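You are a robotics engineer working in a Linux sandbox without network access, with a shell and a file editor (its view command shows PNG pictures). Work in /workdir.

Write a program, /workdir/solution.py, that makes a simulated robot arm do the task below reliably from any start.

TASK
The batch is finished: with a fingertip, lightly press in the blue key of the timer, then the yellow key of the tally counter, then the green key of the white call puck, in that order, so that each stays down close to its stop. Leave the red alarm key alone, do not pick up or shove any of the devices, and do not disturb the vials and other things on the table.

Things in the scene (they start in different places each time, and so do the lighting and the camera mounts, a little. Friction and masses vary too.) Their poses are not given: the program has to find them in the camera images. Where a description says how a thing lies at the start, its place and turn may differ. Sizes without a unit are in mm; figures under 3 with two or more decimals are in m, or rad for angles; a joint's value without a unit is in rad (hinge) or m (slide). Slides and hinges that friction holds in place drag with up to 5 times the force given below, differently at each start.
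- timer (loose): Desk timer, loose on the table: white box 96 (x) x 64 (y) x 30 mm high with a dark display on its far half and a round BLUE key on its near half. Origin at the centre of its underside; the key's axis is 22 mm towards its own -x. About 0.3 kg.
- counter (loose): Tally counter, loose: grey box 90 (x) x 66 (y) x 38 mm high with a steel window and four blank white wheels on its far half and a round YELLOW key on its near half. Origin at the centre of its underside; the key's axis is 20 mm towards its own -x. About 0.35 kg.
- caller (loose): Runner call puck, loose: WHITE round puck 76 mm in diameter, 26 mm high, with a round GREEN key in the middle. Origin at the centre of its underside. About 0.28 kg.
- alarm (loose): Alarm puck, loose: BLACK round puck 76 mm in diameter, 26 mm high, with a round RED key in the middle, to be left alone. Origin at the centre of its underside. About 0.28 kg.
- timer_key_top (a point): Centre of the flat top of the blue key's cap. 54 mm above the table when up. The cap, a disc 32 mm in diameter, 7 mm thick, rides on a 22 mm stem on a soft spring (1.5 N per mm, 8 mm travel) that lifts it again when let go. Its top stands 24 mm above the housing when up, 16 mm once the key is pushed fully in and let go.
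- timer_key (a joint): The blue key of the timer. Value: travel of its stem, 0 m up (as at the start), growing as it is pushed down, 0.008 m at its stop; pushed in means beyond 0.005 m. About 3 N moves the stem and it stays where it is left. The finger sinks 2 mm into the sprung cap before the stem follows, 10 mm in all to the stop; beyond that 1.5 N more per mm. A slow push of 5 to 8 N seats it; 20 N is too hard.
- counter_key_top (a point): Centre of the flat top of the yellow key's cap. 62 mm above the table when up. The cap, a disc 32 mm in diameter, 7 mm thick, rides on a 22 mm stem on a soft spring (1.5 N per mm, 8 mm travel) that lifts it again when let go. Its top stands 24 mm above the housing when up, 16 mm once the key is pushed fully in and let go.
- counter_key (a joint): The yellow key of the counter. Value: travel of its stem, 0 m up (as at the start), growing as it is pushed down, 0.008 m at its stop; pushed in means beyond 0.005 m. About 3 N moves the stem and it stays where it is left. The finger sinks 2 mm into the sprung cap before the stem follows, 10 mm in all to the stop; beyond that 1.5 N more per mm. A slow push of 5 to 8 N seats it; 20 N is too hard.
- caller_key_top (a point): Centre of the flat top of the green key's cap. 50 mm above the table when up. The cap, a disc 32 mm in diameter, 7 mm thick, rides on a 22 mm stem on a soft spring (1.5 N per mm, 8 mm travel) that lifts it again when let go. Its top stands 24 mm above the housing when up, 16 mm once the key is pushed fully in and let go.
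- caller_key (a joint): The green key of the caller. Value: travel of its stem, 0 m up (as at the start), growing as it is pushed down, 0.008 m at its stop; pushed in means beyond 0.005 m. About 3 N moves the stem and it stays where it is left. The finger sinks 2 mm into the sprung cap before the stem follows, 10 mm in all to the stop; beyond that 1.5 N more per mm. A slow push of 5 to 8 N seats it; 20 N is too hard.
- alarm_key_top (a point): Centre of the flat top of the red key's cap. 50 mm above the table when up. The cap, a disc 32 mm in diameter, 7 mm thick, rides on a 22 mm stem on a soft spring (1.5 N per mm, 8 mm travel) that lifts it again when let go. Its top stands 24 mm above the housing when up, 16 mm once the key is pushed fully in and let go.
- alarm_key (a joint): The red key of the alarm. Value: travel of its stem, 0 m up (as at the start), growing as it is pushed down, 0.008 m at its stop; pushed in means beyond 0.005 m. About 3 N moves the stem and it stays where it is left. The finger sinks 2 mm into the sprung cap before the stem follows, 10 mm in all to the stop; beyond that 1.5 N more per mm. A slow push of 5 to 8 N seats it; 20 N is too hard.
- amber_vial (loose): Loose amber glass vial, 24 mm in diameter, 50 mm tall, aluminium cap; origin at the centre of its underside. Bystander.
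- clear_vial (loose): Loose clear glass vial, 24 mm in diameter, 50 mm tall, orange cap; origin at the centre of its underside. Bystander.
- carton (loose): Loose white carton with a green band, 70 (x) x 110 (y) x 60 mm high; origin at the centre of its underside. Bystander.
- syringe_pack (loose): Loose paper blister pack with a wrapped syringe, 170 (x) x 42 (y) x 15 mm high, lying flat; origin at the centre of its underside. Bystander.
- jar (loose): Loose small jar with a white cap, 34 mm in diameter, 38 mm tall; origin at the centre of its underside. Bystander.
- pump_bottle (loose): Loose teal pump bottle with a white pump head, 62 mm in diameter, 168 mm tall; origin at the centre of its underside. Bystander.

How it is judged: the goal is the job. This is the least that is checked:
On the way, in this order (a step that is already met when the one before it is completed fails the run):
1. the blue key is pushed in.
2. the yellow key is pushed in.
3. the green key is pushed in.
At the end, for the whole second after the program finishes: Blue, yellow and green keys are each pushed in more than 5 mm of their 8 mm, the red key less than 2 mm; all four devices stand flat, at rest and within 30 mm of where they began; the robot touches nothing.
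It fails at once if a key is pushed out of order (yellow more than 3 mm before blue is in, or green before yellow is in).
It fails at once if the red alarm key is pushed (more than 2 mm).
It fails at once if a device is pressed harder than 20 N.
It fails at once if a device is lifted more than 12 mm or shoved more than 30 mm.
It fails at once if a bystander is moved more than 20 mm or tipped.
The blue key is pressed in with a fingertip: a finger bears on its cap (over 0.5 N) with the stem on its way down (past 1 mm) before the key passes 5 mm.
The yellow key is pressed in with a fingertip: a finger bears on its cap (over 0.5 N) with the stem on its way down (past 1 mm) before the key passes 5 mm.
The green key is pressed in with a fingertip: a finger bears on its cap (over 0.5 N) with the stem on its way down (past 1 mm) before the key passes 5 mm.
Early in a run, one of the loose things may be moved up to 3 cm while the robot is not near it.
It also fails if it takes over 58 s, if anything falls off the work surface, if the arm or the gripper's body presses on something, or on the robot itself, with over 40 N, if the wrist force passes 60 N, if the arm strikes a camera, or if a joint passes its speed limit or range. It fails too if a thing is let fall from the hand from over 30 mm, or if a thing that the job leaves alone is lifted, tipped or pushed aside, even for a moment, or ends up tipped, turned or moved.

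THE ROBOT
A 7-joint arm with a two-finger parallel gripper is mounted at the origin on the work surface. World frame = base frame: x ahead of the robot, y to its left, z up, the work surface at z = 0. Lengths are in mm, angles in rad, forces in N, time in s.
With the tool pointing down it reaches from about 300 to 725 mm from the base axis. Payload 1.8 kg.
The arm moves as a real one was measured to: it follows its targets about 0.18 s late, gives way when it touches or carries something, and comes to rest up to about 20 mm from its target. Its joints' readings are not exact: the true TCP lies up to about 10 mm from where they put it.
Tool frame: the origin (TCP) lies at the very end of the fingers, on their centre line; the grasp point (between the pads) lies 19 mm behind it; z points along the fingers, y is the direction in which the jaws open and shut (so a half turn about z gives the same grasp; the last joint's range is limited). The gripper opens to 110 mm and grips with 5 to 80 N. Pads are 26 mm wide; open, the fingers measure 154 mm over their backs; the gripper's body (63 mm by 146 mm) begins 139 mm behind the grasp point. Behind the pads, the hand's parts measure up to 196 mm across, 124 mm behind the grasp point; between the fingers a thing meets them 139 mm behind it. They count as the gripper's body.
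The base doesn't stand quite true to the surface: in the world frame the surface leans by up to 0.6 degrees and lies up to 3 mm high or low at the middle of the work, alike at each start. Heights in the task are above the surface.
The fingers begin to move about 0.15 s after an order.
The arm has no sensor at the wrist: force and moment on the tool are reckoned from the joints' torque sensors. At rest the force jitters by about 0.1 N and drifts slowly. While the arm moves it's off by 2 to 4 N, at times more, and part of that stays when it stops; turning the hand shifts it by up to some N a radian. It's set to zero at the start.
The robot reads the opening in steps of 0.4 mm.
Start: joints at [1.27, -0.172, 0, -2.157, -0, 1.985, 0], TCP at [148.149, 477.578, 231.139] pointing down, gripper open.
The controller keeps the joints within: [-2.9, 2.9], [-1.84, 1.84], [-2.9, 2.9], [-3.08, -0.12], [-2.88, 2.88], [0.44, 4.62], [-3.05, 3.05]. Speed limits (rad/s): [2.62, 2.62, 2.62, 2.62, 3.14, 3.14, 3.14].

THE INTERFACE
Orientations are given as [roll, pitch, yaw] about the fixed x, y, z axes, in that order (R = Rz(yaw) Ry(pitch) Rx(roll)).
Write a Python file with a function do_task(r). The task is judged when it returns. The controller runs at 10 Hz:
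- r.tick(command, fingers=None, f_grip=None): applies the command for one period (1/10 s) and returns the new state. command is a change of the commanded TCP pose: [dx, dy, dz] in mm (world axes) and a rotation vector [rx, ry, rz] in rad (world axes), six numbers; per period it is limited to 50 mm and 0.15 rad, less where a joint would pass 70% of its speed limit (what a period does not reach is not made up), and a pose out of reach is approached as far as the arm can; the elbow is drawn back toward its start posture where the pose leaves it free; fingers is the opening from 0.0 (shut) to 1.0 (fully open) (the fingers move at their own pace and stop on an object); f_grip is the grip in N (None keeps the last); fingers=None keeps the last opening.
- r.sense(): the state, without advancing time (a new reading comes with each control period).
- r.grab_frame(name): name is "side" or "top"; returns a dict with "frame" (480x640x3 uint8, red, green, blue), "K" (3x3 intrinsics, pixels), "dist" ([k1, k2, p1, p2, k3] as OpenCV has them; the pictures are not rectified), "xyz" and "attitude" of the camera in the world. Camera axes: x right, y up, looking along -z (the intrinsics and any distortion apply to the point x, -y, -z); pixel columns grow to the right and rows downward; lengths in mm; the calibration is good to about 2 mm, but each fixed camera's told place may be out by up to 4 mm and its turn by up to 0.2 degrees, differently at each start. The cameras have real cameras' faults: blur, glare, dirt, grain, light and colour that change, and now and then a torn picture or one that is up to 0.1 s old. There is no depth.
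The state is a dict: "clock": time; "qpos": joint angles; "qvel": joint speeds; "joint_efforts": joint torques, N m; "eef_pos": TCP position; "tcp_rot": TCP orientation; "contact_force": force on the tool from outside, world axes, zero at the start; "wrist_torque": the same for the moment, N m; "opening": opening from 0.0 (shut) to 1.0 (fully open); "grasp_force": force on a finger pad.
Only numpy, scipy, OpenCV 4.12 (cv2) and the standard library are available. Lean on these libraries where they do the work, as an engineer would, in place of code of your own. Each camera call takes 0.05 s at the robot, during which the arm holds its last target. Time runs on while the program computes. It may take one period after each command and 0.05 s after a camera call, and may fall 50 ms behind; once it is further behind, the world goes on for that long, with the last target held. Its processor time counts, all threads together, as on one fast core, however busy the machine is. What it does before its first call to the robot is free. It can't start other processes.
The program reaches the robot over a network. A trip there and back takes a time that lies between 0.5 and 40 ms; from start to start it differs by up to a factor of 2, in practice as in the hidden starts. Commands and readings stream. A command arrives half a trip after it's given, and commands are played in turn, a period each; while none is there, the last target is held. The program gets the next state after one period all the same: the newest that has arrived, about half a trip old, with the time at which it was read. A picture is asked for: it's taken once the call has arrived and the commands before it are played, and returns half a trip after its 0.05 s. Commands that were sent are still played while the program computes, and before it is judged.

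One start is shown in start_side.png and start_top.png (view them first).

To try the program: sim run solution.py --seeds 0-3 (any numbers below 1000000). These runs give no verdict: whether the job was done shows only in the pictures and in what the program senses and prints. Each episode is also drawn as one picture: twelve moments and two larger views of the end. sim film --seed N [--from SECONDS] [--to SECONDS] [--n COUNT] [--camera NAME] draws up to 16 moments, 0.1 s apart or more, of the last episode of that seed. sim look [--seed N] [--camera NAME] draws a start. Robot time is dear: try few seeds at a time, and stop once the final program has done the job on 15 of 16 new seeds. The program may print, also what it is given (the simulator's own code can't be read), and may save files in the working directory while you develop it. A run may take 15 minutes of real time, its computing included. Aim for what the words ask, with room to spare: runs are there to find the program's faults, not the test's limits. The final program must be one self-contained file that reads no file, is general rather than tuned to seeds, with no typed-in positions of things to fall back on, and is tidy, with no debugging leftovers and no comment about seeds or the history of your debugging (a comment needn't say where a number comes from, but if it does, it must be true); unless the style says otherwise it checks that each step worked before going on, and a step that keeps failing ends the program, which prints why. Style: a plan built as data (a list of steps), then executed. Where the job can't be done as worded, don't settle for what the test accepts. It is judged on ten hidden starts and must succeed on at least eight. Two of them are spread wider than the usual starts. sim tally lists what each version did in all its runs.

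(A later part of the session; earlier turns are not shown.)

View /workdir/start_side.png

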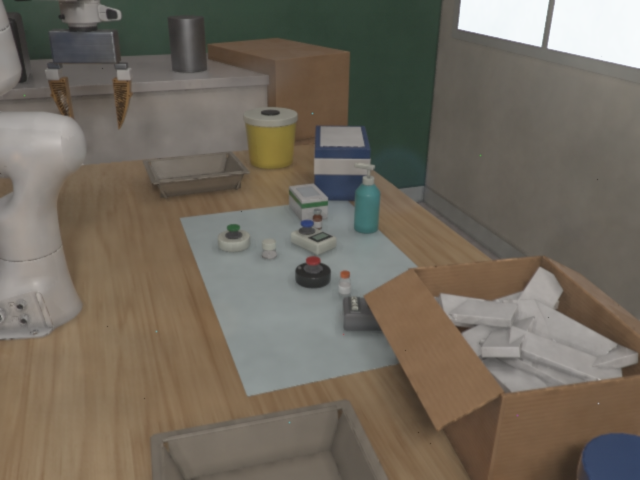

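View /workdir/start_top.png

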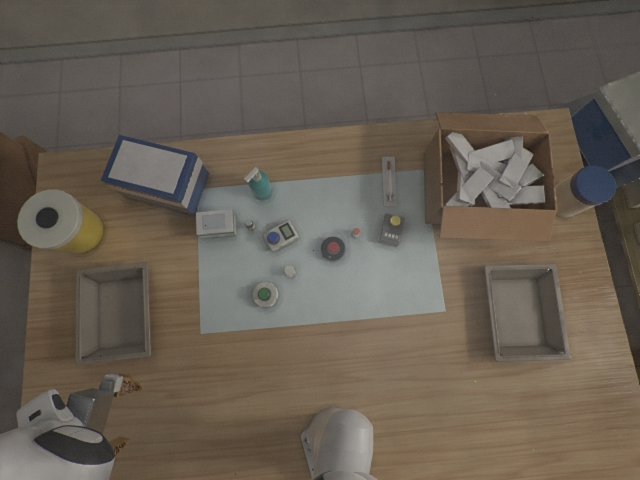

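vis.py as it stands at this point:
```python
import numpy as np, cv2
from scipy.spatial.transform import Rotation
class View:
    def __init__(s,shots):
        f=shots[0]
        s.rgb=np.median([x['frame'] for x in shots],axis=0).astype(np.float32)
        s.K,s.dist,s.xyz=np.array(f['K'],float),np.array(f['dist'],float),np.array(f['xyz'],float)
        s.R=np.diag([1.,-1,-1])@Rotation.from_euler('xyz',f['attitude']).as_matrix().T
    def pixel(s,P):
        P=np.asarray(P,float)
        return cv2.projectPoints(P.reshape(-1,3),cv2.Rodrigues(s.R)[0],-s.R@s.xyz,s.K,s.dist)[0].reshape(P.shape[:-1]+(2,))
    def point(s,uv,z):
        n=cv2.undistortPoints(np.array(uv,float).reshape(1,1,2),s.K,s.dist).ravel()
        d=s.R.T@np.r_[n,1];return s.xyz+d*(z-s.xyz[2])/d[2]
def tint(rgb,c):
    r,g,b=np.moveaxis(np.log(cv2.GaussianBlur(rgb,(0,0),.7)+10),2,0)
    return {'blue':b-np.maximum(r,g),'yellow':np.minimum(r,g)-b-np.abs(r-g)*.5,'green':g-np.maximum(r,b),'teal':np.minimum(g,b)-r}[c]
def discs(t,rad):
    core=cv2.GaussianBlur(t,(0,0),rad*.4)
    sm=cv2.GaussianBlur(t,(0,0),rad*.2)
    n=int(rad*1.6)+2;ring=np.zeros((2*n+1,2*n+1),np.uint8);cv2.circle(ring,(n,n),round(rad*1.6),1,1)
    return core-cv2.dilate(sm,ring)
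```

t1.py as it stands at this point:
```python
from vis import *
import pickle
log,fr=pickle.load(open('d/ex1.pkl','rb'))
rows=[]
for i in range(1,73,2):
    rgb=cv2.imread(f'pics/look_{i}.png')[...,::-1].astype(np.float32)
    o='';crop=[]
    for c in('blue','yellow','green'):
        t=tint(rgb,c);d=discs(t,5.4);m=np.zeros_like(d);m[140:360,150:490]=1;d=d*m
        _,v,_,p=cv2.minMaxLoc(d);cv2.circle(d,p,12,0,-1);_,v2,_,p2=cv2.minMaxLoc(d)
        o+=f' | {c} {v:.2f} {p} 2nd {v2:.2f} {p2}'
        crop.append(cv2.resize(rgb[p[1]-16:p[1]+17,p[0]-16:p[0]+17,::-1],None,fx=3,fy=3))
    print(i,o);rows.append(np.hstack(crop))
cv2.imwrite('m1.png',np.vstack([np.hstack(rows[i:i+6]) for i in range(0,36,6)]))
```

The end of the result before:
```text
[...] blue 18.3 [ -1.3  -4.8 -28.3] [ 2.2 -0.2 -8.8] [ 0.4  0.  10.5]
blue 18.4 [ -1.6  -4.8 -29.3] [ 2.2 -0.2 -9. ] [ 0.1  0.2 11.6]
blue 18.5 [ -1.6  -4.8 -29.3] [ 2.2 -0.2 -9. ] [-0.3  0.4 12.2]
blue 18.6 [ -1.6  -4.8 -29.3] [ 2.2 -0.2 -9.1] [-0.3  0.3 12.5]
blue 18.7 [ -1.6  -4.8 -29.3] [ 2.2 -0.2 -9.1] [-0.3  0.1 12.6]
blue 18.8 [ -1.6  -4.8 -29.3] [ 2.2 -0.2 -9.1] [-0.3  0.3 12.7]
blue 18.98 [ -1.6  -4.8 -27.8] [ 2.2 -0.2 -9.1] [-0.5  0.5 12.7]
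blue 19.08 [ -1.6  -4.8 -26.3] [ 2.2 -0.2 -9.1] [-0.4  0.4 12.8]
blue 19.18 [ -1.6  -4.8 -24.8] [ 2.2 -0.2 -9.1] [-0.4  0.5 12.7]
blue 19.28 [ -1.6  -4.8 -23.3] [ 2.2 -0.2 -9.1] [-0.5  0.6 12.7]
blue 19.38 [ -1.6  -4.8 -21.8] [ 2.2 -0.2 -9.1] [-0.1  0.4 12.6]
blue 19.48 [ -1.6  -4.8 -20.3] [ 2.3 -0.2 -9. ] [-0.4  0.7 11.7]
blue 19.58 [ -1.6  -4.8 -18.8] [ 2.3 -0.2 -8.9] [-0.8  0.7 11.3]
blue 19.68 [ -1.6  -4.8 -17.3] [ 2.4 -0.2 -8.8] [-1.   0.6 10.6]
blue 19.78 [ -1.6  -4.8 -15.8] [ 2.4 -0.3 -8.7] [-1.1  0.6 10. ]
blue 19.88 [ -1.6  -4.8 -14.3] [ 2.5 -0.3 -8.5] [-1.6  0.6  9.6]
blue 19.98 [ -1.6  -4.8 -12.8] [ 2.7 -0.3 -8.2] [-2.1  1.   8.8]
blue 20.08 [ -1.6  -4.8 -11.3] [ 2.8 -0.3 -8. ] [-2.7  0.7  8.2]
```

```bash
cd /workdir; cat > t3.py <<'E'
import pickle
from vis import *
rows=[]
for n in('554','620','522'):
    log,fr,K=pickle.load(open(f'd/ex2_{n}.pkl','rb'))
    T,S=[View(x[2]) for x in fr if x[0]=='start']
    a=cv2.resize(T.rgb[100:280,380:560,::-1],None,fx=3,fy=3);b=cv2.resize(S.rgb[220:400,360:540,::-1],None,fx=3,fy=3)
    rows.append(np.vstack([a,b]))
cv2.imwrite('m1.png',np.hstack(rows).astype(np.uint8))
E
python3 t3.py
```

View /workdir/m1.png

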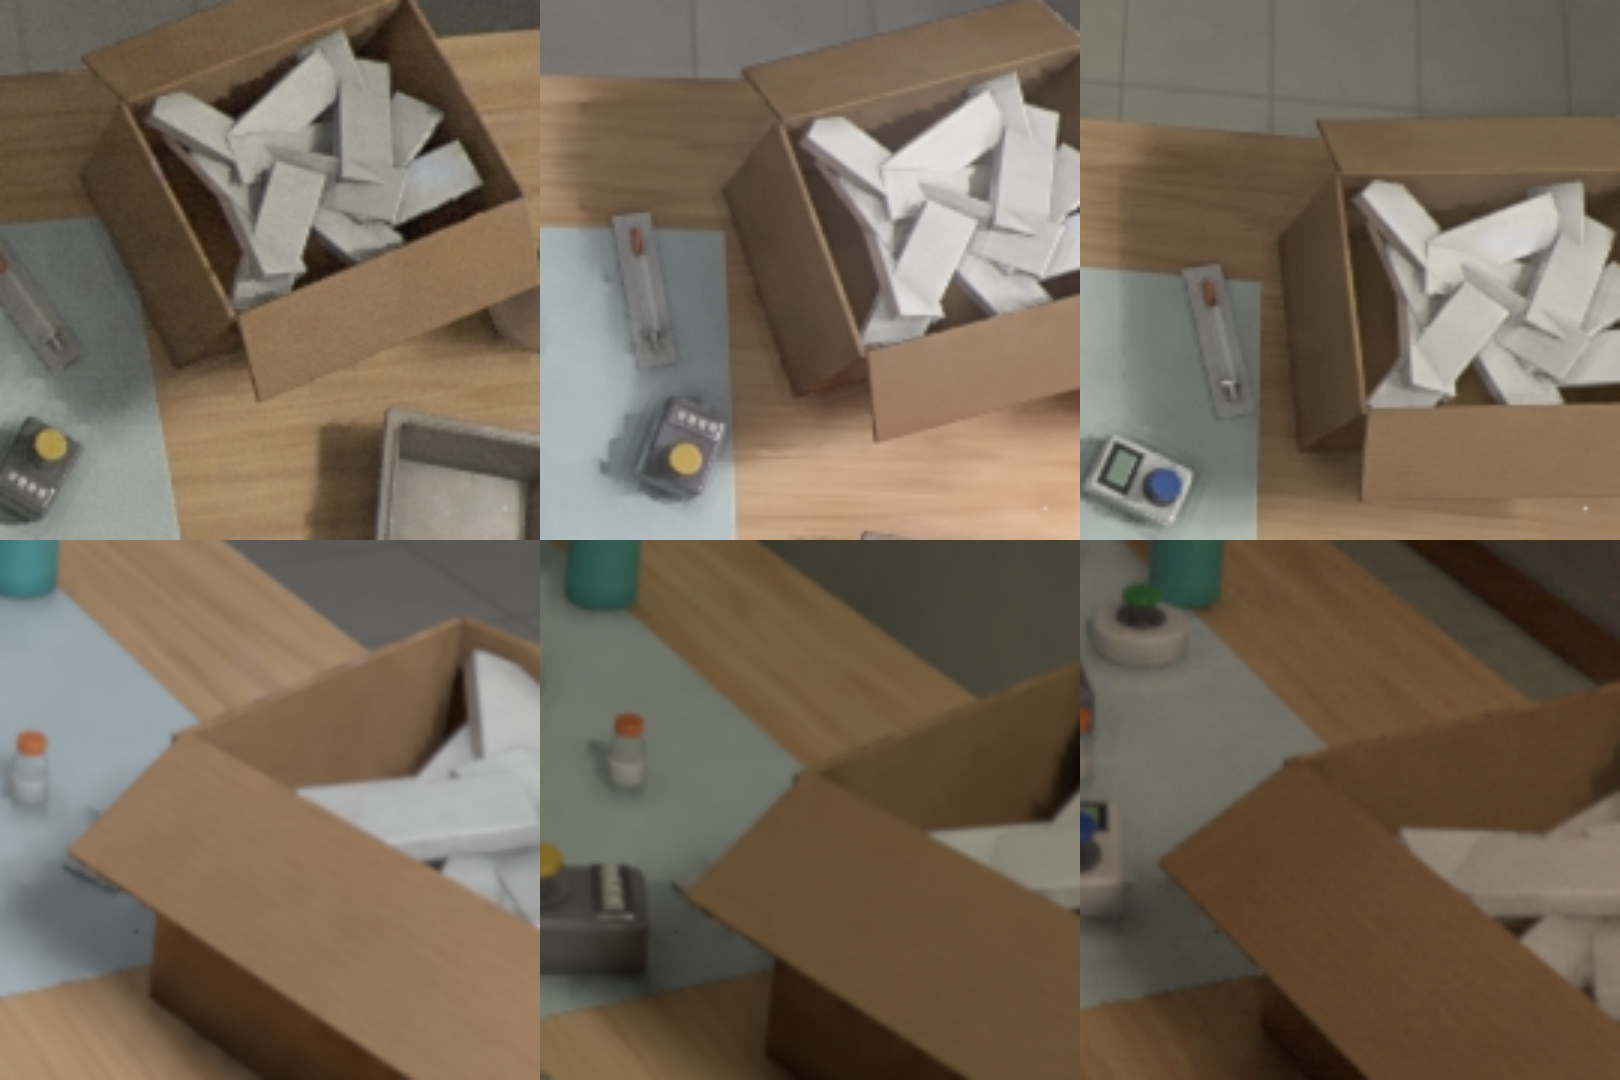

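```bash
cd /workdir; cat > t4.py <<'E'
import pickle
from vis import *
for n,pts in(('554',[((235,316),(180,195)),((258,398),(68,313))]),('522',[((283,408),(212,222)),((283,497),(80,322))])):
    log,fr,K=pickle.load(open(f'd/ex2_{n}.pkl','rb'))
    T,S=[View(x[2]) for x in fr if x[0]=='start']
    for a,b in pts:
        a=np.array(a)/3+(380,100);b=np.array(b)/3+(360,220)
        z=min(range(300),key=lambda z:np.linalg.norm(S.pixel(T.point(a,z))-b));print(T.point(a,z))
E
python3 t4.py
cat > solution.py <<'E'
"""Press the blue, yellow and green keys, in that order, with the shut fingertips.

The top camera finds the keys. The shut fingers end in a chisel edge, which is turned to
lie along the side camera's line of sight: that camera then lines the edge up with the cap,
and the edge's length covers the direction it cannot see. Each press is ended by feel.
"""
from dataclasses import dataclass

import cv2
import numpy as np
from scipy import ndimage
from scipy.spatial.transform import Rotation

# Lengths in mm, forces in N, angles in rad, times in s.
KEY_TOP = {"blue": 54.0, "yellow": 62.0, "green": 50.0}
CAP_RADIUS = 16.0
CAP_THICKNESS = 7.0
CAP_SPRING = 1.5
CAP_TRAVEL = 8.0
STEM_TRAVEL = 8.0

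PERIOD = 0.1
TIME_LIMIT = 58.0
REACH = (270.0, 780.0)      # keys are looked for this far from the base axis
TRAVEL_HEIGHT = 220.0       # the fingertips clear the tallest bystander
HOVER = 26.0                # above a cap, while aiming
FORCE_LIMIT = 17.0          # the stiffest stem drags with 15 N; 20 N is too hard
SEATING_FORCE = 2.2         # rise above the stem's drag that shows it is at its stop
MIN_CONTRAST = 0.10
TRIES = 3

# Outline of the shut fingers: (distance behind the tip, half width along the jaws).
FINGER_OUTLINE = [(0, 1.0), (25, 14.0), (50, 25.5), (72, 33.0), (100, 37.5)]
FINGER_HALF_DEPTH = 12.0

PLAN = [
    ("survey", None),
    ("aim", "blue"), ("press", "blue"),
    ("aim", "yellow"), ("press", "yellow"),
    ("aim", "green"), ("press", "green"),
]


class StepFailed(Exception):
    """A step did not work, but may be tried again."""


class Abort(Exception):
    """Going on would be useless or unsafe."""


# ---------------------------------------------------------------- vision

class View:
    """The median of a few pictures from one camera, with that camera's geometry."""

    def __init__(self, shots):
        shot = shots[0]
        frames = [s["frame"] for s in shots]
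        low, high = np.minimum(*frames[:2]), np.maximum(*frames[:2])
        rgb = np.clip(frames[2], low, high).astype(np.float32)
        self.log_rgb = np.log(cv2.GaussianBlur(rgb, (0, 0), 0.7) + 10)
        self.K, self.dist, self.xyz = (np.array(shot[k], float) for k in ("K", "dist", "xyz"))
        attitude = Rotation.from_euler("xyz", shot["attitude"]).as_matrix()
        self.rot = np.diag([1.0, -1.0, -1.0]) @ attitude.T

    def pixel(self, points):
        points = np.asarray(points, float)
        uv, _ = cv2.projectPoints(points.reshape(-1, 3), cv2.Rodrigues(self.rot)[0],
                                  -self.rot @ self.xyz, self.K, self.dist)
        return uv.reshape(points.shape[:-1] + (2,))

    def point(self, uv, height):
        """Where the ray through a pixel meets the level plane at this height."""
        xy = cv2.undistortPoints(np.array(uv, float).reshape(1, 1, 2), self.K, self.dist)
        ray = self.rot.T @ np.append(xy, 1.0)
        return self.xyz + ray * (height - self.xyz[2]) / ray[2]

    def scale(self, point):
        """Millimetres per pixel at a point."""
        return (self.rot @ (point - self.xyz))[2] / self.K[0, 0]

    def tint(self, colour):
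        """How much of this colour each pixel has, whatever its brightness."""
        red, green, blue = cv2.split(self.log_rgb)
        if colour == "blue":
            return blue - np.maximum(red, green)
        if colour == "green":
            return green - np.maximum(red, blue)
        return np.minimum(red, green) - blue - 0.5 * np.abs(red - green)


def find_cap(tint, half_axes, region):
    """Pixel of the best cap-sized patch of tint within a region, or None."""
    a, b = half_axes
    reach = np.ceil(1.7 * np.array([a, b])).astype(int)
    y, x = np.mgrid[-reach[1]:reach[1] + 1, -reach[0]:reach[0] + 1]
    radius = np.hypot(x / a, y / b)
    ring = (np.abs(radius - 1.6) < 0.5 / b).astype(np.uint8)
    core = cv2.GaussianBlur(tint, (0, 0), 0.4 * a, sigmaY=0.4 * b)
    contrast = core - cv2.dilate(cv2.GaussianBlur(tint, (0, 0), 0.2 * b), ring)

    for _ in range(3):
        _, best, _, (u, v) = cv2.minMaxLoc(contrast, region)
        if best < MIN_CONTRAST:
            break
        patch = cv2.getRectSubPix(tint, radius.shape[::-1], (u, v))
        ground = np.median(patch[ring > 0])
        level = (patch - ground) / (patch[radius < 0.6].mean() - ground)
        weight = np.clip(2.5 * level - 0.75, 0, 1) * (radius < 1.5)
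        if 0.65 < weight.sum() / (np.pi * a * b) < 1.5:
            return np.array([u, v]) - reach + ndimage.center_of_mass(weight)[::-1]
        cv2.circle(contrast, (u, v), int(a), 0, -1)
    return None


def region_mask(view, outline):
    mask = np.zeros(view.log_rgb.shape[:2], np.uint8)
    return cv2.fillPoly(mask, [np.round(outline).astype(np.int32)], 1)


def key_from_above(view, colour):
    """Centre of a key's cap in the world, or None if the whole cap is not in view."""
    height = KEY_TOP[colour] - CAP_THICKNESS / 2
    arc = np.linspace(-1.2, 1.2, 20)
    sector = [from_polar([REACH[0], t, height]) for t in arc]
    sector += [from_polar([REACH[1], t, height]) for t in arc[::-1]]
    radius = CAP_RADIUS / view.scale(np.mean(sector, axis=0))
    uv = find_cap(view.tint(colour), (radius, radius), region_mask(view, view.pixel(sector)))
    return None if uv is None else view.point(uv, height)


def key_from_side(view, colour, centre, search):
    """Pixel of a key's cap, within `search` mm of where `centre` projects, or None."""
    sight = centre - view.xyz
    slant = abs(sight[2]) / np.linalg.norm(sight)
    half_axes = np.array([CAP_RADIUS, CAP_RADIUS * slant + 0.4 * CAP_THICKNESS])
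    scale = view.scale(centre)
    box = view.pixel(centre) + search / scale * np.array([[-1, -1], [1, -1], [1, 1], [-1, 1]])
    return find_cap(view.tint(colour), half_axes / scale, region_mask(view, box))


def fingertip_shift(view, empty, position, attitude):
    """Pixels from where the joints put the fingers to where they are seen, or None.

    The fingers' outline is slid over the difference from a view without them.
    """
    corners = [(x, side * half, -back) for back, half in FINGER_OUTLINE for side in (-1, 1)
               for x in (-FINGER_HALF_DEPTH, FINGER_HALF_DEPTH)]
    outline = view.pixel(position + attitude.apply(corners))
    slack = int(20 / view.scale(position))
    origin = np.floor(outline.min(axis=0)).astype(int) - 5
    size = np.ceil(outline.max(axis=0)).astype(int) + 5 - origin
    (u0, v0), (u1, v1) = origin - slack, origin + size + slack
    if min(u0, v0) < 0 or u1 > view.log_rgb.shape[1] or v1 > view.log_rgb.shape[0]:
        return None

    change = view.log_rgb - empty.log_rgb
    change = change[v0:v1, u0:u1] - np.median(change[::4, ::4], axis=(0, 1))
    dimming = change.mean(axis=2, keepdims=True)    # counts for less: shadows cause it too
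    moved = np.linalg.norm(change - 0.75 * dimming, axis=2)
    moved = np.clip(moved / 0.35, 0, 1).astype(np.float32)

    shape = np.zeros(size[::-1], np.uint8)
    hull = cv2.convexHull(np.round((outline - origin) * 16).astype(np.int32))
    cv2.fillConvexPoly(shape, hull, 255, cv2.LINE_AA, 4)
    shape = shape.astype(np.float32) / 255
    edge = cv2.GaussianBlur(shape, (0, 0), 0.8) - cv2.GaussianBlur(shape, (0, 0), 2.5)
    edge[:size[1] // 4] = 0                         # the fingers have no upper outline
    edge -= np.abs(edge) * edge.sum() / np.abs(edge).sum()
    score = cv2.matchTemplate(moved, edge / edge.clip(0).sum(), cv2.TM_CCORR)

    _, best, _, peak = cv2.minMaxLoc(score)
    fingertip_shift.best = best  # DEV
    if best < 0.2 or min(peak) == 0 or max(peak) == 2 * slack:
        return None
    return np.array(ndimage.center_of_mass(np.clip(score - 0.85 * best, 0, None))[::-1]) - slack


# ---------------------------------------------------------------- motion

def to_polar(p):
    return np.array([np.hypot(p[0], p[1]), np.arctan2(p[1], p[0]), p[2]])


def from_polar(q):
    return np.array([q[0] * np.cos(q[1]), q[0] * np.sin(q[1]), q[2]])
E
cat > t5.py <<'E'
import pickle,time
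from solution import *
np.set_printoptions(suppress=True,precision=1)
f0=pickle.load(open('d/ex1.pkl','rb'))[1]
for i in range(1,73,2):
    T=View([dict(f0[0][2],frame=cv2.imread(f'pics/look_{i}.png')[...,::-1])]*3)
    k=[key_from_above(T,c) for c in KEY_TOP]
    if any(x is None for x in k):print(i,k)
rows=[]
for n in('554','620','522'):
    log,fr,K=pickle.load(open(f'd/ex2_{n}.pkl','rb'))
    T,S=[View(x[2]) for x in fr if x[0]=='start'];q=[]
    for c in KEY_TOP:
        t=time.process_time()
        k=key_from_above(T,c);u=key_from_side(S,c,k,16)
        f=[x for x in fr if x[0]==c][0];V=View(f[2]);s=f[3];R=Rotation.from_euler('xyz',s['tcp_rot'])
        u2=key_from_side(V,c,k,45)
        d=fingertip_shift(V,S,s['eef_pos'],R)
        print(n,c,k-K[c],(u-S.pixel(k))*S.scale(k),None if u2 is None else u2-u,d*S.scale(k),round(fingertip_shift.best,2),round(time.process_time()-t,3))
        p=V.pixel(s['eef_pos']);z=7
        im=cv2.resize(cv2.getRectSubPix(np.exp(V.log_rgb[...,::-1]).copy()*1.5,(61,81),(p[0],p[1]-20)),None,fx=z,fy=z,interpolation=cv2.INTER_CUBIC).clip(0,255).astype(np.uint8)
        C=[(x,sd*h,-b) for b,h in FINGER_OUTLINE for sd in(-1,1) for x in(-12,12)]
        o=(V.pixel(s['eef_pos']+R.apply(C))+d-p+[30.5,60.5])*z
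        cv2.polylines(im,[cv2.convexHull(np.int32(o))],True,(0,255,0));cv2.circle(im,tuple(np.int32((u-p+[30.5,60.5])*z).tolist()),3,(0,0,255),-1);q.append(im)
    rows.append(np.hstack(q))
cv2.imwrite('m1.png',np.vstack(rows))
E
python3 t5.py
```

View /workdir/m1.png

```text
[ 597.39885029 -400.68948995  171.        ]
[ 526.9746335  -425.07147505  129.        ]
[ 585.74586899 -418.1396964   165.        ]
[ 510.32026247 -432.40515693  128.        ]
554 blue [-0.2 -0.1 -0.5] [-3.1  0.3] [-0.1  0. ] [-7.2  0.4] 0.64 0.045
554 yellow [ 0.   0.3 -0.5] [-3.6  1.1] [-0.1 -0.1] [-6.4  0. ] 0.6 0.042
554 green [-0.2  0.  -0.5] [-3.2 -0.9] [-0.1 -0. ] [-7.2  1.1] 0.68 0.038
620 blue [ 0.  -0.  -0.5] [0.5 4.8] [0. 0.] [-6.   7.9] 0.7 0.049
620 yellow [-0.   0.1 -0.5] [-0.9  3.8] [-0.   0.1] [-5.8  4.5] 0.72 0.055
620 green [ 0.  -0.1 -0.5] [0.4 4. ] [0. 0.] [-5.5  7.4] 0.54 0.038
522 blue [-0.2 -0.1 -0.5] [2.4 2.9] [-0.7  0.2] [-9.5  5. ] 0.64 0.053
522 yellow [ 0.1  0.2 -0.5] [0.4 2. ] [ 0. -0.] [-9.8  3.9] 0.72 0.051
522 green [-0.3 -0.  -0.5] [2.2 0.7] [0.  0.1] [-7.5  6. ] 0.61 0.051
```

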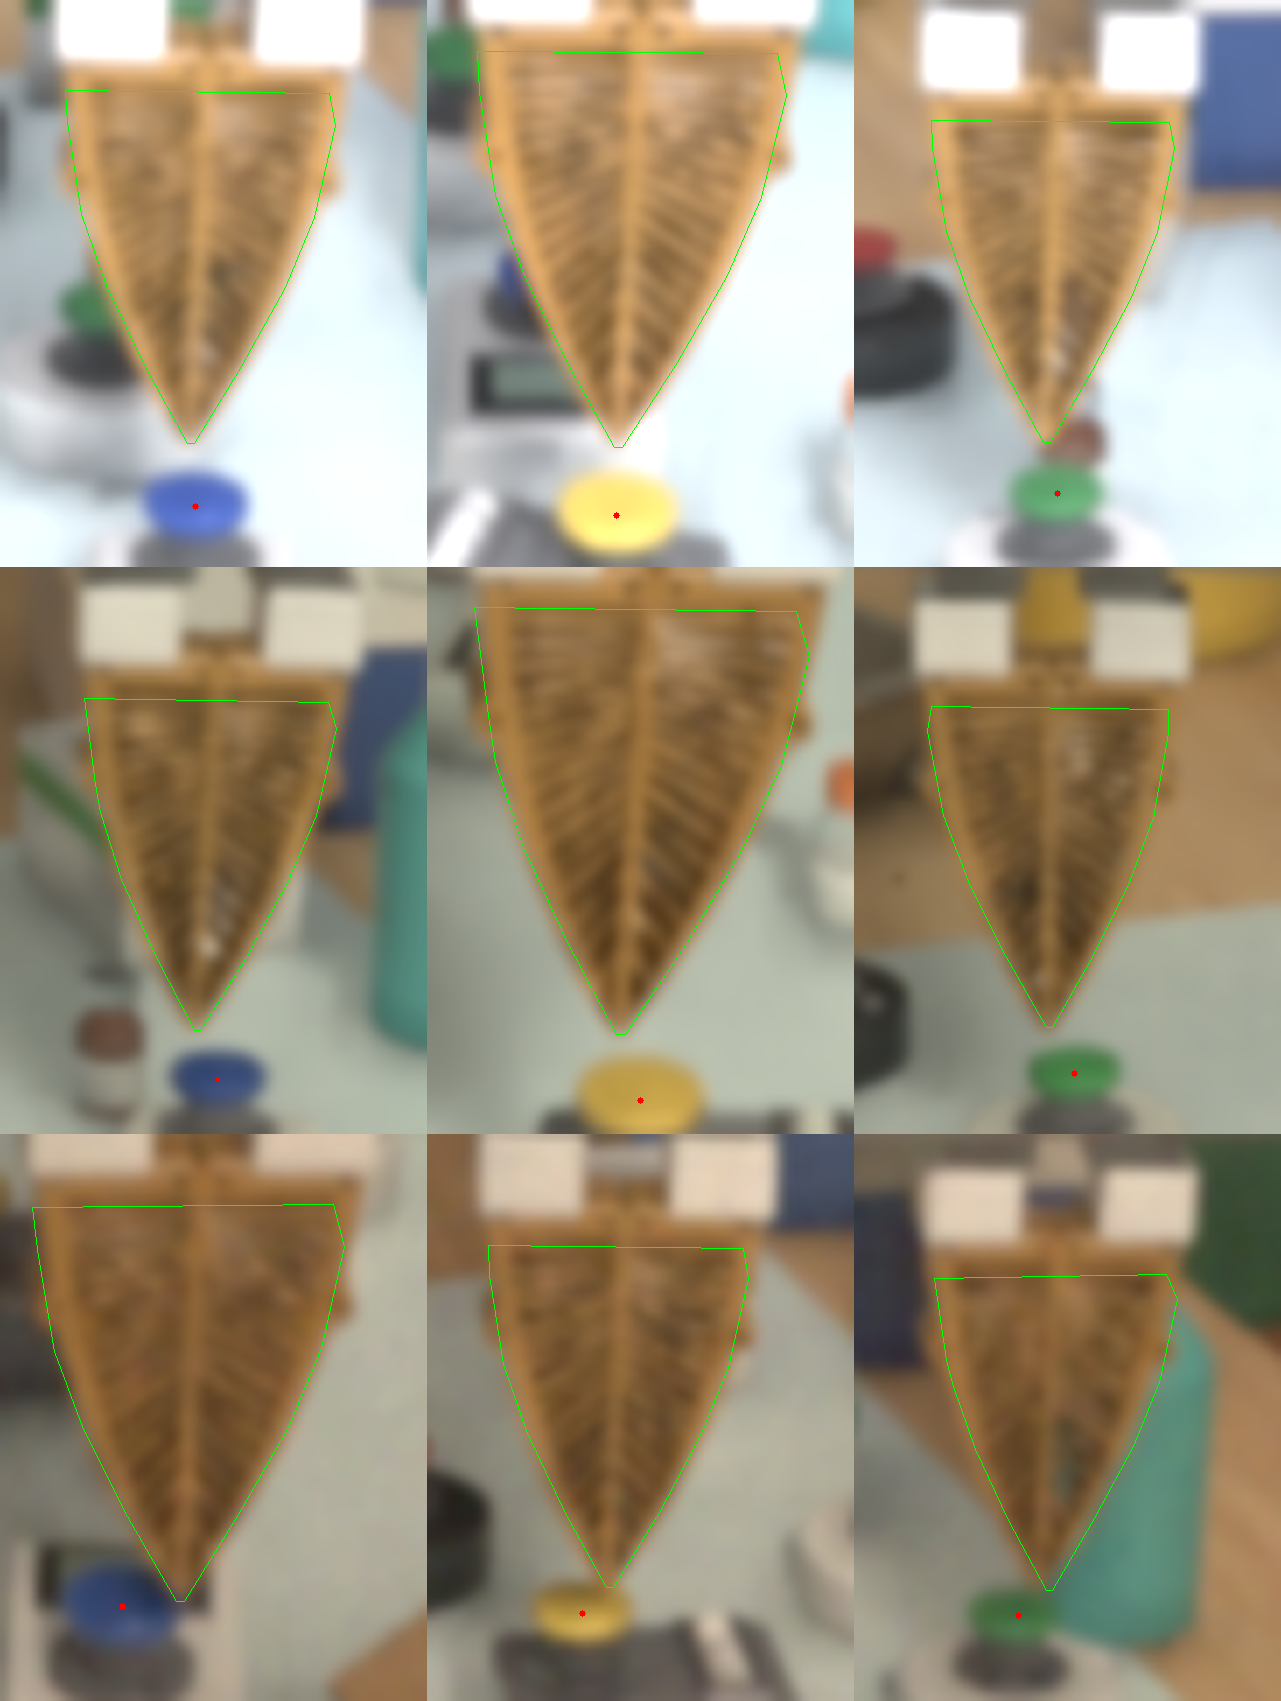

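```bash
cd /workdir; cat > solution.py <<'E'
"""Press the blue, yellow and green keys, in that order, with the shut fingertips.

The top camera finds the keys. The shut fingers end in a chisel edge, which is turned to
lie along the side camera's line of sight: that camera then centres the edge on the cap,
and the edge's length covers the direction it cannot judge. Each press is ended by feel,
as lightly as the key allows, and checked by how far the cap has sunk.
"""
from dataclasses import dataclass
from typing import NamedTuple, Optional

import cv2
import numpy as np
from scipy import ndimage
from scipy.spatial.transform import Rotation

# Lengths in mm, forces in N, angles in rad, times in s.
KEY_TOP = {"blue": 54.0, "yellow": 62.0, "green": 50.0}
CAP_RADIUS = 16.0
CAP_THICKNESS = 7.0
CAP_SPRING = ([0.0, 6.5, 8.5], [0.0, 9.75, 21.0])   # compression, force: stiff near its end
STEM_TRAVEL = 8.0

# Outline of the shut fingers: (distance behind the tip, half width along the jaws).
FINGER_OUTLINE = [(0, 1.0), (25, 14.0), (50, 25.5), (72, 33.5), (100, 39.5)]
FINGER_HALF_DEPTH = 12.0

PERIOD = 0.1
DEADLINE = 55.0             # no step is begun later than this
REACH = (270.0, 780.0)      # keys are looked for this far from the base axis
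TRAVEL_HEIGHT = 220.0       # the fingertips clear the tallest bystander
HOVER = 40.0                # height above a cap while pictures are taken
HEIGHT_ERROR = 13.0         # of the joints' readings and the table's level together
FORCE_LIMIT = 17.0          # the stiffest stem drags with 15 N; 20 N is too hard
SEATING_FORCE = 2.2         # rise above the stem's drag that shows it is at its stop
SEATED = 6.5                # stem travel that counts as close to the stop
MIN_CONTRAST = 0.10
TRIES = 3


class Step(NamedTuple):
    action: str                     # a method of Job
    colour: Optional[str] = None


PLAN = [Step("survey")] + [Step(action, colour)
                           for colour in ("blue", "yellow", "green")
                           for action in ("look", "aim", "press", "check")]


class StepFailed(Exception):
    """A step did not do what it should."""


# ---------------------------------------------------------------- geometry

def to_polar(p):
    return np.array([np.hypot(p[0], p[1]), np.arctan2(p[1], p[0]), p[2]])


def from_polar(q):
    return np.array([q[0] * np.cos(q[1]), q[0] * np.sin(q[1]), q[2]])


def at_height(p, z):
    return np.array([p[0], p[1], z])


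# ---------------------------------------------------------------- vision

class View:
    """The median of three pictures from one camera, with that camera's geometry."""

    def __init__(self, robot, name):
        shots = [robot.grab_frame(name) for _ in range(3)]
        a, b, c = (shot["frame"] for shot in shots)
        rgb = np.clip(c, np.minimum(a, b), np.maximum(a, b)).astype(np.float32)
        self.log_rgb = np.log(cv2.GaussianBlur(rgb, (0, 0), 0.7) + 10)
        self.K, self.dist, self.xyz = (np.array(shots[0][k], float) for k in ("K", "dist", "xyz"))
        attitude = Rotation.from_euler("xyz", shots[0]["attitude"]).as_matrix()
        self.rot = np.diag([1.0, -1.0, -1.0]) @ attitude.T

    def pixel(self, points):
        points = np.asarray(points, float)
        uv, _ = cv2.projectPoints(points.reshape(-1, 3), cv2.Rodrigues(self.rot)[0],
                                  -self.rot @ self.xyz, self.K, self.dist)
        return uv.reshape(points.shape[:-1] + (2,))

    def point(self, uv, height):
        """Where the ray through a pixel meets the level plane at this height."""
        xy = cv2.undistortPoints(np.array(uv, float).reshape(1, 1, 2), self.K, self.dist)
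        ray = self.rot.T @ np.append(xy, 1.0)
        return self.xyz + ray * (height - self.xyz[2]) / ray[2]

    def scale(self, point):
        """Millimetres per pixel at a point."""
        return (self.rot @ (point - self.xyz))[2] / self.K[0, 0]

    def across(self, point):
        """The level unit vector that runs to the right across the line of sight."""
        right = np.cross(point - self.xyz, [0.0, 0.0, 1.0])
        return right / np.linalg.norm(right)

    def displacement(self, point, shift):
        """The move (across the line of sight, upward) that a shift in pixels shows."""
        per_mm = self.pixel([point + self.across(point), point + [0, 0, 1]]) - self.pixel(point)
        return np.linalg.solve(per_mm.T, shift)

    def tint(self, colour):
        """How much of this colour each pixel has, whatever its brightness."""
        red, green, blue = cv2.split(self.log_rgb)
        if colour == "blue":
            return blue - np.maximum(red, green)
        if colour == "green":
            return green - np.maximum(red, blue)
        return np.minimum(red, green) - blue - 0.5 * np.abs(red - green)


def find_cap(tint, half_axes, region):
    """Pixel of the best cap-sized patch of tint within a polygon, or None."""
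    a, b = half_axes
    extent = np.ceil(1.7 * np.array([a, b])).astype(int)
    y, x = np.mgrid[-extent[1]:extent[1] + 1, -extent[0]:extent[0] + 1]
    radius = np.hypot(x / a, y / b)
    ring = (np.abs(radius - 1.6) < 0.5 / b).astype(np.uint8)
    core = cv2.GaussianBlur(tint, (0, 0), 0.4 * a, sigmaY=0.4 * b)
    contrast = core - cv2.dilate(cv2.GaussianBlur(tint, (0, 0), 0.2 * b), ring)
    mask = cv2.fillPoly(np.zeros(tint.shape, np.uint8), [np.round(region).astype(np.int32)], 1)

    for _ in range(3):
        _, best, _, peak = cv2.minMaxLoc(contrast, mask)
        if best < MIN_CONTRAST:
            break
        patch = cv2.getRectSubPix(tint, radius.shape[::-1], peak)
        ground = np.median(patch[ring > 0])
        level = (patch - ground) / (patch[radius < 0.6].mean() - ground)
        weight = np.clip(2.5 * level - 0.75, 0, 1) * (radius < 1.5)
        if 0.65 < weight.sum() / (np.pi * a * b) < 1.5:
            return np.array(peak) - extent + ndimage.center_of_mass(weight)[::-1]
        cv2.circle(contrast, peak, int(a), 0, -1)
    return None


def square_around(view, point, half_side):
    corners = np.array([[-1, -1], [1, -1], [1, 1], [-1, 1]])
    return view.pixel(point) + corners * half_side / view.scale(point)


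def key_from_above(view, colour, near=None):
    """Centre of a key's cap in the world, anywhere in reach or near a point; or None."""
    height = KEY_TOP[colour] - CAP_THICKNESS / 2
    if near is None:
        arc = np.linspace(-1.2, 1.2, 20)
        sector = [from_polar([REACH[0], t, height]) for t in arc]
        sector += [from_polar([REACH[1], t, height]) for t in arc[::-1]]
        near, region = np.mean(sector, axis=0), view.pixel(sector)
    else:
        region = square_around(view, near, 50.0)
    radius = CAP_RADIUS / view.scale(near)
    uv = find_cap(view.tint(colour), (radius, radius), region)
    return None if uv is None else view.point(uv, height)


def key_from_side(view, colour, centre):
    """How far (across, upward) a cap is seen from where it is expected, or None."""
    sight = centre - view.xyz
    slant = abs(sight[2]) / np.linalg.norm(sight)
    half_axes = np.array([CAP_RADIUS, CAP_RADIUS * slant + 0.4 * CAP_THICKNESS])
    uv = find_cap(view.tint(colour), half_axes / view.scale(centre),
                  square_around(view, centre, 22.0))
    return None if uv is None else view.displacement(centre, uv - view.pixel(centre))


def fingertip_from_side(view, empty, position, attitude):
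    """How far (across, upward) the fingers are seen from where the joints put them, or None.

    The fingers' outline is slid over the difference from a view without them.
    """
    corners = [(x, side * half, -back) for back, half in FINGER_OUTLINE for side in (-1, 1)
               for x in (-FINGER_HALF_DEPTH, FINGER_HALF_DEPTH)]
    outline = view.pixel(position + attitude.apply(corners))
    slack = int(24 / view.scale(position))
    origin = np.floor(outline.min(axis=0)).astype(int) - 5
    size = np.ceil(outline.max(axis=0)).astype(int) + 5 - origin
    (u0, v0), (u1, v1) = origin - slack, origin + size + slack
    if min(u0, v0) < 0 or u1 > view.log_rgb.shape[1] or v1 > view.log_rgb.shape[0]:
        return None

    change = view.log_rgb - empty.log_rgb
    change = change[v0:v1, u0:u1] - np.median(change[::4, ::4], axis=(0, 1))
    dimming = change.mean(axis=2, keepdims=True)    # counts for less: shadows cause it too
    covered = np.linalg.norm(change - 0.75 * dimming, axis=2)
    covered = np.clip(covered / 0.35, 0, 1).astype(np.float32)

    shape = np.zeros(size[::-1], np.uint8)
    hull = cv2.convexHull(np.round((outline - origin) * 16).astype(np.int32))
    shape = cv2.fillConvexPoly(shape, hull, 255, cv2.LINE_AA, 4).astype(np.float32)
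    edge = cv2.GaussianBlur(shape, (0, 0), 0.8) - cv2.GaussianBlur(shape, (0, 0), 2.5)
    edge[:size[1] // 4] = 0                         # the fingers have no upper outline
    edge -= np.abs(edge) * edge.sum() / np.abs(edge).sum()
    score = cv2.matchTemplate(covered, edge / edge.clip(0).sum(), cv2.TM_CCORR)

    _, best, _, peak = cv2.minMaxLoc(score)
    if best < 0.2 or min(peak) == 0 or max(peak) == 2 * slack:
        return None
    centre = ndimage.center_of_mass(np.clip(score - 0.85 * best, 0, None))
    return view.displacement(position, np.array(centre[::-1]) - slack)


# ---------------------------------------------------------------- touch

class Feel(NamedTuple):
    sunk: float     # how far the finger is past first contact
    stem: float     # how far the stem has gone
    drag: float     # force that moves the stem
    force: float    # present force on the cap


def feel_key(heights, forces, top, travel):
    """Fit a sprung cap on a dragging stem to the heights and forces of a descent.

    Unknown: the height of first contact, the cap's give before the stem follows,
    and the force reading's offset.
    """
    contacts = top + np.arange(-HEIGHT_ERROR, HEIGHT_ERROR, 0.25)[:, None, None]
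    gives = np.arange(7.75, 1.5, -0.25)[None, :, None]
    sunk = contacts - np.array(heights)
    compression = np.maximum(np.minimum(sunk, gives), sunk - travel)
    misfit = np.array(forces) - np.interp(compression, *CAP_SPRING)
    cost = misfit.var(axis=2)
    i, j = np.unravel_index(cost.argmin(), cost.shape)
    free = sunk[i, 0] < 0.5
    offset = np.median(np.array(forces)[free]) if free.any() else forces[0]
    give = gives[0, j, 0]
    return Feel(sunk[i, 0, -1], np.clip(sunk[i, 0, -1] - give, 0, travel),
                np.interp(give, *CAP_SPRING), np.mean(forces[-2:]) - offset)


# ---------------------------------------------------------------- motion

class Arm:
    """Moves the arm with its fingers shut, and keeps track of the commanded pose."""

    def __init__(self, robot):
        self.robot = robot
        self.state = robot.sense()
        self.command = self.position
        self.command_attitude = self.attitude

    @property
    def position(self):
        return np.array(self.state["eef_pos"], float)

    @property
    def attitude(self):
        return Rotation.from_euler("xyz", self.state["tcp_rot"])

    def step(self, shift=(0.0, 0.0, 0.0), turn=(0.0, 0.0, 0.0)):
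        self.state = self.robot.tick([*shift, *turn], fingers=0.0, f_grip=30.0)
        self.command = self.command + shift
        self.command_attitude = Rotation.from_rotvec(turn) * self.command_attitude

    def move(self, goal, attitude=None, speed=270.0):
        """Ease the commanded pose to a goal, swinging round the base."""
        start = to_polar(self.command)
        span = to_polar(goal) - start
        length = np.linalg.norm(span * [1, start[0] + max(span[0], 0), 1])
        turn = np.zeros(3)
        if attitude is not None:
            turn = (attitude * self.command_attitude.inv()).as_rotvec()
        duration = max(length / speed, np.sqrt(length / 250), np.linalg.norm(turn) / 0.6, PERIOD)
        t = np.linspace(0, 1, int(np.ceil(duration / PERIOD)) + 1)
        eased = t * t * (3 - 2 * t)
        for done, part in zip(eased[1:], np.diff(eased)):
            self.step(from_polar(start + done * span) - self.command, part * turn)

    def rise(self):
        if self.command[2] < TRAVEL_HEIGHT - 1:
            self.move(at_height(self.command, TRAVEL_HEIGHT))

    def come_to_rest(self):
        for count in range(12):
            before = self.position
            self.step()
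            if count > 1 and np.linalg.norm(self.position - before) < 1.0:
                return

    def home_in(self, goal):
        """Work off the arm's following error; whether the goal was reached."""
        for _ in range(25):
            error = goal - self.position
            if np.linalg.norm(error[:2]) < 2.5 and abs(error[2]) < 5.0:
                return True
            self.step(np.clip(0.17 * error, -4.0, 4.0))
        return False


# ---------------------------------------------------------------- the job

@dataclass
class Key:
    centre: np.ndarray                      # of the cap, by the top camera
    seen_at: Optional[np.ndarray] = None    # side camera's offset from it; None if hidden
    target: Optional[np.ndarray] = None     # arm position that centres the tip on the cap
    travel: float = 0.0                     # of the stem, before the present try
    felt: float = 0.0                       # stem travel felt in the present try


class Job:
    """The actions of the plan. Each raises StepFailed if it did not work."""

    def __init__(self, robot):
        self.robot = robot
        self.arm = Arm(robot)
        self.keys = {}
        self.empty = None       # side view without the hand over the work

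    def survey(self, _):
        """Make sure that every key is there before any is pressed."""
        self.arm.step()
        top, self.empty = View(self.robot, "top"), View(self.robot, "side")
        for colour in KEY_TOP:
            centre = key_from_above(top, colour)
            if centre is None:
                raise StepFailed(f"the {colour} key is not in view")
            self.keys[colour] = Key(centre, key_from_side(self.empty, colour, centre))

    def look(self, colour):
        """Find the key afresh, with the arm close by but clear of both cameras' sight."""
        key, arm = self.keys[colour], self.arm
        radius, bearing, _ = to_polar(key.centre)
        arm.rise()
        arm.move(from_polar([np.clip(radius, 380, 480), bearing + 0.65, TRAVEL_HEIGHT]))
        arm.come_to_rest()
        centre = key_from_above(View(self.robot, "top"), colour, key.centre - [0, 0, key.travel])
        if centre is None:
            raise StepFailed("the key is not in view")
        key.centre = centre
        key.seen_at = key_from_side(View(self.robot, "side"), colour, centre)

    def aim(self, colour):
        """Bring the fingertips just above the cap, centred by the side camera."""
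        key, arm = self.keys[colour], self.arm
        top = KEY_TOP[colour] - key.travel
        across = self.empty.across(key.centre)
        # Far out the hand leans back: that eases the reach and clears tall things beyond.
        lean = np.interp(key.centre[0], [500, 650], [0.0, 0.15])
        attitude = Rotation.from_euler("xyz", [np.pi - lean, 0, np.arctan2(across[0], -across[1])])
        arm.move(at_height(key.centre, TRAVEL_HEIGHT), attitude)
        arm.move(at_height(key.centre, top + HOVER))
        arm.come_to_rest()

        view = View(self.robot, "side")
        arm.state = self.robot.sense()
        seen_at = key_from_side(view, colour, key.centre)
        if key.seen_at is not None:
            if seen_at is None or np.linalg.norm(seen_at - key.seen_at) > 3.5:
                raise StepFailed("the key has moved")
            cap_offset = seen_at[0]
        else:   # hidden from the side: the other keys show how the two cameras differ
            others = [k.seen_at[0] for k in self.keys.values() if k.seen_at is not None]
            cap_offset = np.mean(others) if others else 0.0
        tip_offset = fingertip_from_side(view, self.empty, arm.position, arm.attitude)
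        if tip_offset is None:
            raise StepFailed("the fingertips are not in view")

        key.target = key.centre + (cap_offset - tip_offset[0]) * across
        if not arm.home_in(at_height(key.target, top + HEIGHT_ERROR + 4)):
            raise StepFailed("the arm does not get above the key")

    def press(self, colour):
        """Push down slowly until the stem is felt to meet its stop, then let go."""
        key, arm = self.keys[colour], self.arm
        top, remaining = KEY_TOP[colour] - key.travel, STEM_TRAVEL - key.travel
        hold = key.target[:2]
        heights, forces = [], []
        touching = False
        for _ in range(110):
            heights.append(arm.position[2])
            forces.append(arm.state["contact_force"][2])
            feel = feel_key(heights, forces, top, remaining)
            if not touching and feel.force > 2.0 and feel.sunk > 0:
                touching, hold = True, arm.position[:2]     # don't drag the device sideways
            seated = feel.stem > remaining - 1.0 and feel.force > feel.drag + SEATING_FORCE
            too_deep = feel.sunk > 18.0 or (not touching and heights[-1] < top - HEIGHT_ERROR - 4)
            if seated or too_deep or feel.force > FORCE_LIMIT:
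                break
            speed = np.interp(feel.force, [9.0, 15.0], [1.3, 0.7])
            arm.step([*(0.1 * (hold - arm.position[:2])), -speed])
        arm.step([0.0, 0.0, 5.0])
        arm.move(at_height(arm.command, top + HOVER))
        key.felt = feel.stem
        print(f"{colour}: pressed with {feel.force:.1f} N, stem felt to go {feel.stem:.1f} mm")
        if not touching:
            raise StepFailed("the finger did not meet the cap")

    def check(self, colour):
        """Make sure the cap stays down: by sight, or by feel where it is hidden."""
        key = self.keys[colour]
        self.arm.rise()
        seen_at = key_from_side(View(self.robot, "side"), colour, key.centre)
        gone = key.felt
        if seen_at is not None and key.seen_at is not None:
            seen = key.seen_at[1] - seen_at[1]
            print(f"{colour}: cap seen to stay {seen:.1f} mm lower")
            gone = min(gone, seen + 1.5)    # sight is the coarser measure
        key.travel = float(np.clip(key.travel + gone, 0, STEM_TRAVEL))
        if key.travel < SEATED:
            raise StepFailed(f"the key is in by only {key.travel:.1f} mm")


def do_task(r):
    """Run the plan. After a failed step, the steps of its key begin again."""
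    job = Job(r)
    failures = {step.colour: 0 for step in PLAN}
    index = 0
    while index < len(PLAN):
        step = PLAN[index]
        name = " ".join(filter(None, step))
        if job.arm.state["clock"] > DEADLINE:
            print(f"stopped: no time left for '{name}'")
            break
        try:
            getattr(job, step.action)(step.colour)
            index += 1
        except StepFailed as reason:
            failures[step.colour] += 1
            if failures[step.colour] == TRIES:
                print(f"stopped after {TRIES} tries: '{name}' failed: {reason}")
                break
            print(f"'{name}' failed: {reason}; trying again")
            index = next(i for i, s in enumerate(PLAN) if s.colour == step.colour)
    else:
        print("done: the blue, yellow and green keys are in")
    job.arm.rise()
E
cat > t6.py <<'E'
import pickle,time
from solution import *
for n in('554','620','522'):
    log,fr,K=pickle.load(open(f'd/ex2_{n}.pkl','rb'))
    for c in KEY_TOP:
        L=[x[2] for x in log if x[0]==c][:-20];L=[s for s in L if s['eef_pos'][2]<KEY_TOP[c]+19]
        h=[];f=[];t=time.process_time()
        for s in L:
            h.append(s['eef_pos'][2]);f.append(s['contact_force'][2]);fe=feel_key(h,f,KEY_TOP[c],8)
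            if fe.stem>7 and fe.force>fe.drag+2.2:break
        print(n,c,len(h),len(L),np.round(fe,1),round(KEY_TOP[c]-h[-1],1),round((time.process_time()-t)/len(h),4))
E
python3 t6.py
cat > dev_tail.py <<'E'

# ---- dev harness
import pickle as _pk
_do=do_task
class _Rec:
    def __init__(s,r): s.r=r;s.log=[];s.fr=[];s.tag=None
    def tick(s,*a,**k):
        st=s.r.tick(*a,**k);s.log.append((s.tag,a[0],st));return st
    def sense(s): return s.r.sense()
    def grab_frame(s,n):
        f=s.r.grab_frame(n);s.fr.append((s.tag,n,f,s.r.sense()));return f
def do_task(r):
    R=_Rec(r);info=[];J=[]
    def wrap(name):
        fn=getattr(Job,name)
        def w(self,c):
            R.tag=(name,c);J[:]=[self]
            try: fn(self,c)
            finally:
                if name=='survey': info.append({c:k.centre.copy() for c,k in self.keys.items()})
                if name=='aim' and self.keys[c].target is not None:
                    k=self.keys[c];print(f"  t={self.arm.state['clock']:.1f} {c} at {k.centre.round()} moved {(k.centre-info[0][c])[:2].round(1)} side {None if k.seen_at is None else k.seen_at.round(1)} corr {(k.target-k.centre)[:2].round(1)}")
                    info.append((c,k.centre.copy(),k.target.copy()))
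        setattr(Job,name,w);return fn
    old={n:wrap(n) for n in('survey','look','aim','press','check')}
    try:_do(R)
    finally:
        for n,f in old.items():setattr(Job,n,f)
    a=J[0].arm;R.tag=('end',None)
    if a.state['clock']<51:
        a.move(from_polar([480,1.27,230]));a.come_to_rest();View(R,'top');View(R,'side')
    b=info[0]['blue'];n=f'd/r_{int(b[0])}_{int(b[1])}.pkl';print('  ',n)
    _pk.dump((R.log,R.fr,info),open(n,'wb'))
E
cat solution.py dev_tail.py > dev.py
```

```text
554 blue 49 54 [14.8  8.   7.1 10.2] 11.8 0.0019
554 yellow 44 55 [12.8  8.   3.4  5.8] 10.5 0.0015
554 green 47 53 [14.2  8.   5.2  7.9] 11.2 0.0015
620 blue 38 52 [12.1  8.   3.8  6.1] 8.6 0.001
620 yellow 45 45 [ 7.2  0.5 11.2 12.3] 4.5 0.0011
620 green 48 53 [14.8  8.   7.9 10.5] 11.3 0.0012
522 blue 49 56 [14.7  8.   6.8  9.4] 12.7 0.001
522 yellow 46 62 [12.4  8.   3.   5.4] 9.7 0.001
522 green 52 58 [14.1  8.   6.   8.4] 11.1 0.001
```

```bash
cd /workdir; sim run dev.py --seeds 3,4,19,26
```

```text
seed 3: ran (41.54 s, 0.32 s of it while the program computed)
  peaks (forces smoothed over 0.04 s; joint_speed as a share of its limit): {'wrist_N': 15.42, 'joint_speed': 0.31}
  printed:
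      t=7.1 blue at [621.  24.  50.] moved [-0.1  0.1] side [ 0.7 -5.2] corr [ 6.  -2.5]
    blue: pressed with 5.5 N, stem felt to go 8.0 mm
    blue: cap seen to stay 8.1 mm lower
      t=17.6 yellow at [ 511. -306.   58.] moved [ 0. -0.] side [-0.8 -4.5] corr [ 4.3 -1.9]
    yellow: pressed with 15.4 N, stem felt to go 8.0 mm
    yellow: cap seen to stay 8.7 mm lower
      t=32.0 green at [466. 131.  46.] moved [-0.1  0.2] side [ 0.5 -4.5] corr [ 6.2 -1.6]
    green: pressed with 11.9 N, stem felt to go 8.0 mm
    green: cap seen to stay 7.5 mm lower
    done: the blue, yellow and green keys are in
       d/r_620_23.pkl
seed 4: ran (43.13 s, 0.06 s of it while the program computed)
  peaks (forces smoothed over 0.04 s; joint_speed as a share of its limit): {'wrist_N': 10.41, 'joint_speed': 0.23}
  printed:
      t=7.8 blue at [ 523. -263.   50.] moved [-0.  0.] side [ 2.4 -3.3] corr [10.5 -4. ]
    blue: pressed with 9.7 N, stem felt to go 8.0 mm
    blue: cap seen to stay 8.5 mm lower
      t=20.5 yellow at [554. -39.  58.] moved [ 0.  -0.1] side [ 0.2 -2.4] corr [ 9.4 -3.1]
    yellow: pressed with 6.9 N, stem felt to go 8.0 mm
    yellow: cap seen to stay 7.4 mm lower
      t=32.3 green at [698.  45.  46.] moved [-0.1  0. ] side [ 2.5 -0.3] corr [10.9 -4.7]
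    green: pressed with 8.7 N, stem felt to go 8.0 mm
    green: cap seen to stay 7.2 mm lower
    done: the blue, yellow and green keys are in
       d/r_522_-262.pkl
seed 19: ran (45.5 s, 0.13 s of it while the program computed)
  peaks (forces smoothed over 0.04 s; joint_speed as a share of its limit): {'wrist_N': 15.9, 'joint_speed': 0.33}
  printed:
      t=8.0 blue at [ 517. -298.   50.] moved [-0.   0.4] side [ 0.9 -5. ] corr [ 6.5 -2.7]
    blue: pressed with 15.0 N, stem felt to go 8.0 mm
    blue: cap seen to stay 8.3 mm lower
      t=22.7 yellow at [396. 287.  58.] moved [0.  0.1] side [-1.9  0.9] corr [ 4.8 -0.8]
    yellow: pressed with 15.7 N, stem felt to go 8.0 mm
    yellow: cap seen to stay 7.5 mm lower
      t=34.2 green at [628. -36.  46.] moved [0.1 0.1] side [ 0.5 -2.4] corr [ 7.6 -3.2]
    green: pressed with 13.7 N, stem felt to go 8.0 mm
    green: cap seen to stay 7.7 mm lower
    done: the blue, yellow and green keys are in
       d/r_516_-298.pkl
seed 26: ran (43.33 s, 0.28 s of it while the program computed)
  peaks (forces smoothed over 0.04 s; joint_speed as a share of its limit): {'wrist_N': 15.89, 'joint_speed': 0.29}
  printed:
      t=7.7 blue at [ 573. -241.   50.] moved [-0.1  0.2] side [ 6.5 -1.8] corr [12.  -5.7]
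    blue: pressed with 8.8 N, stem felt to go 8.0 mm
    blue: cap seen to stay 7.8 mm lower
      t=20.7 yellow at [524. 100.  58.] moved [-0.1  0.1] side [ 3.5 -0.6] corr [10.9 -3.3]
    yellow: pressed with 15.0 N, stem felt to go 8.0 mm
    yellow: cap seen to stay 7.2 mm lower
      t=33.1 green at [557. -68.  46.] moved [-0.1  0.2] side [ 4.3 -1.4] corr [12.  -4.6]
    green: pressed with 7.7 N, stem felt to go 8.0 mm
    green: cap seen to stay 7.3 mm lower
    done: the blue, yellow and green keys are in
       d/r_572_-241.pkl
seed 3 drawn, picture: /workdir/pics/film_8_3.png
seed 4 drawn, picture: /workdir/pics/film_8_4.png
seed 19 drawn, picture: /workdir/pics/film_8_19.png
seed 26 drawn, picture: /workdir/pics/film_8_26.png
4 run
```

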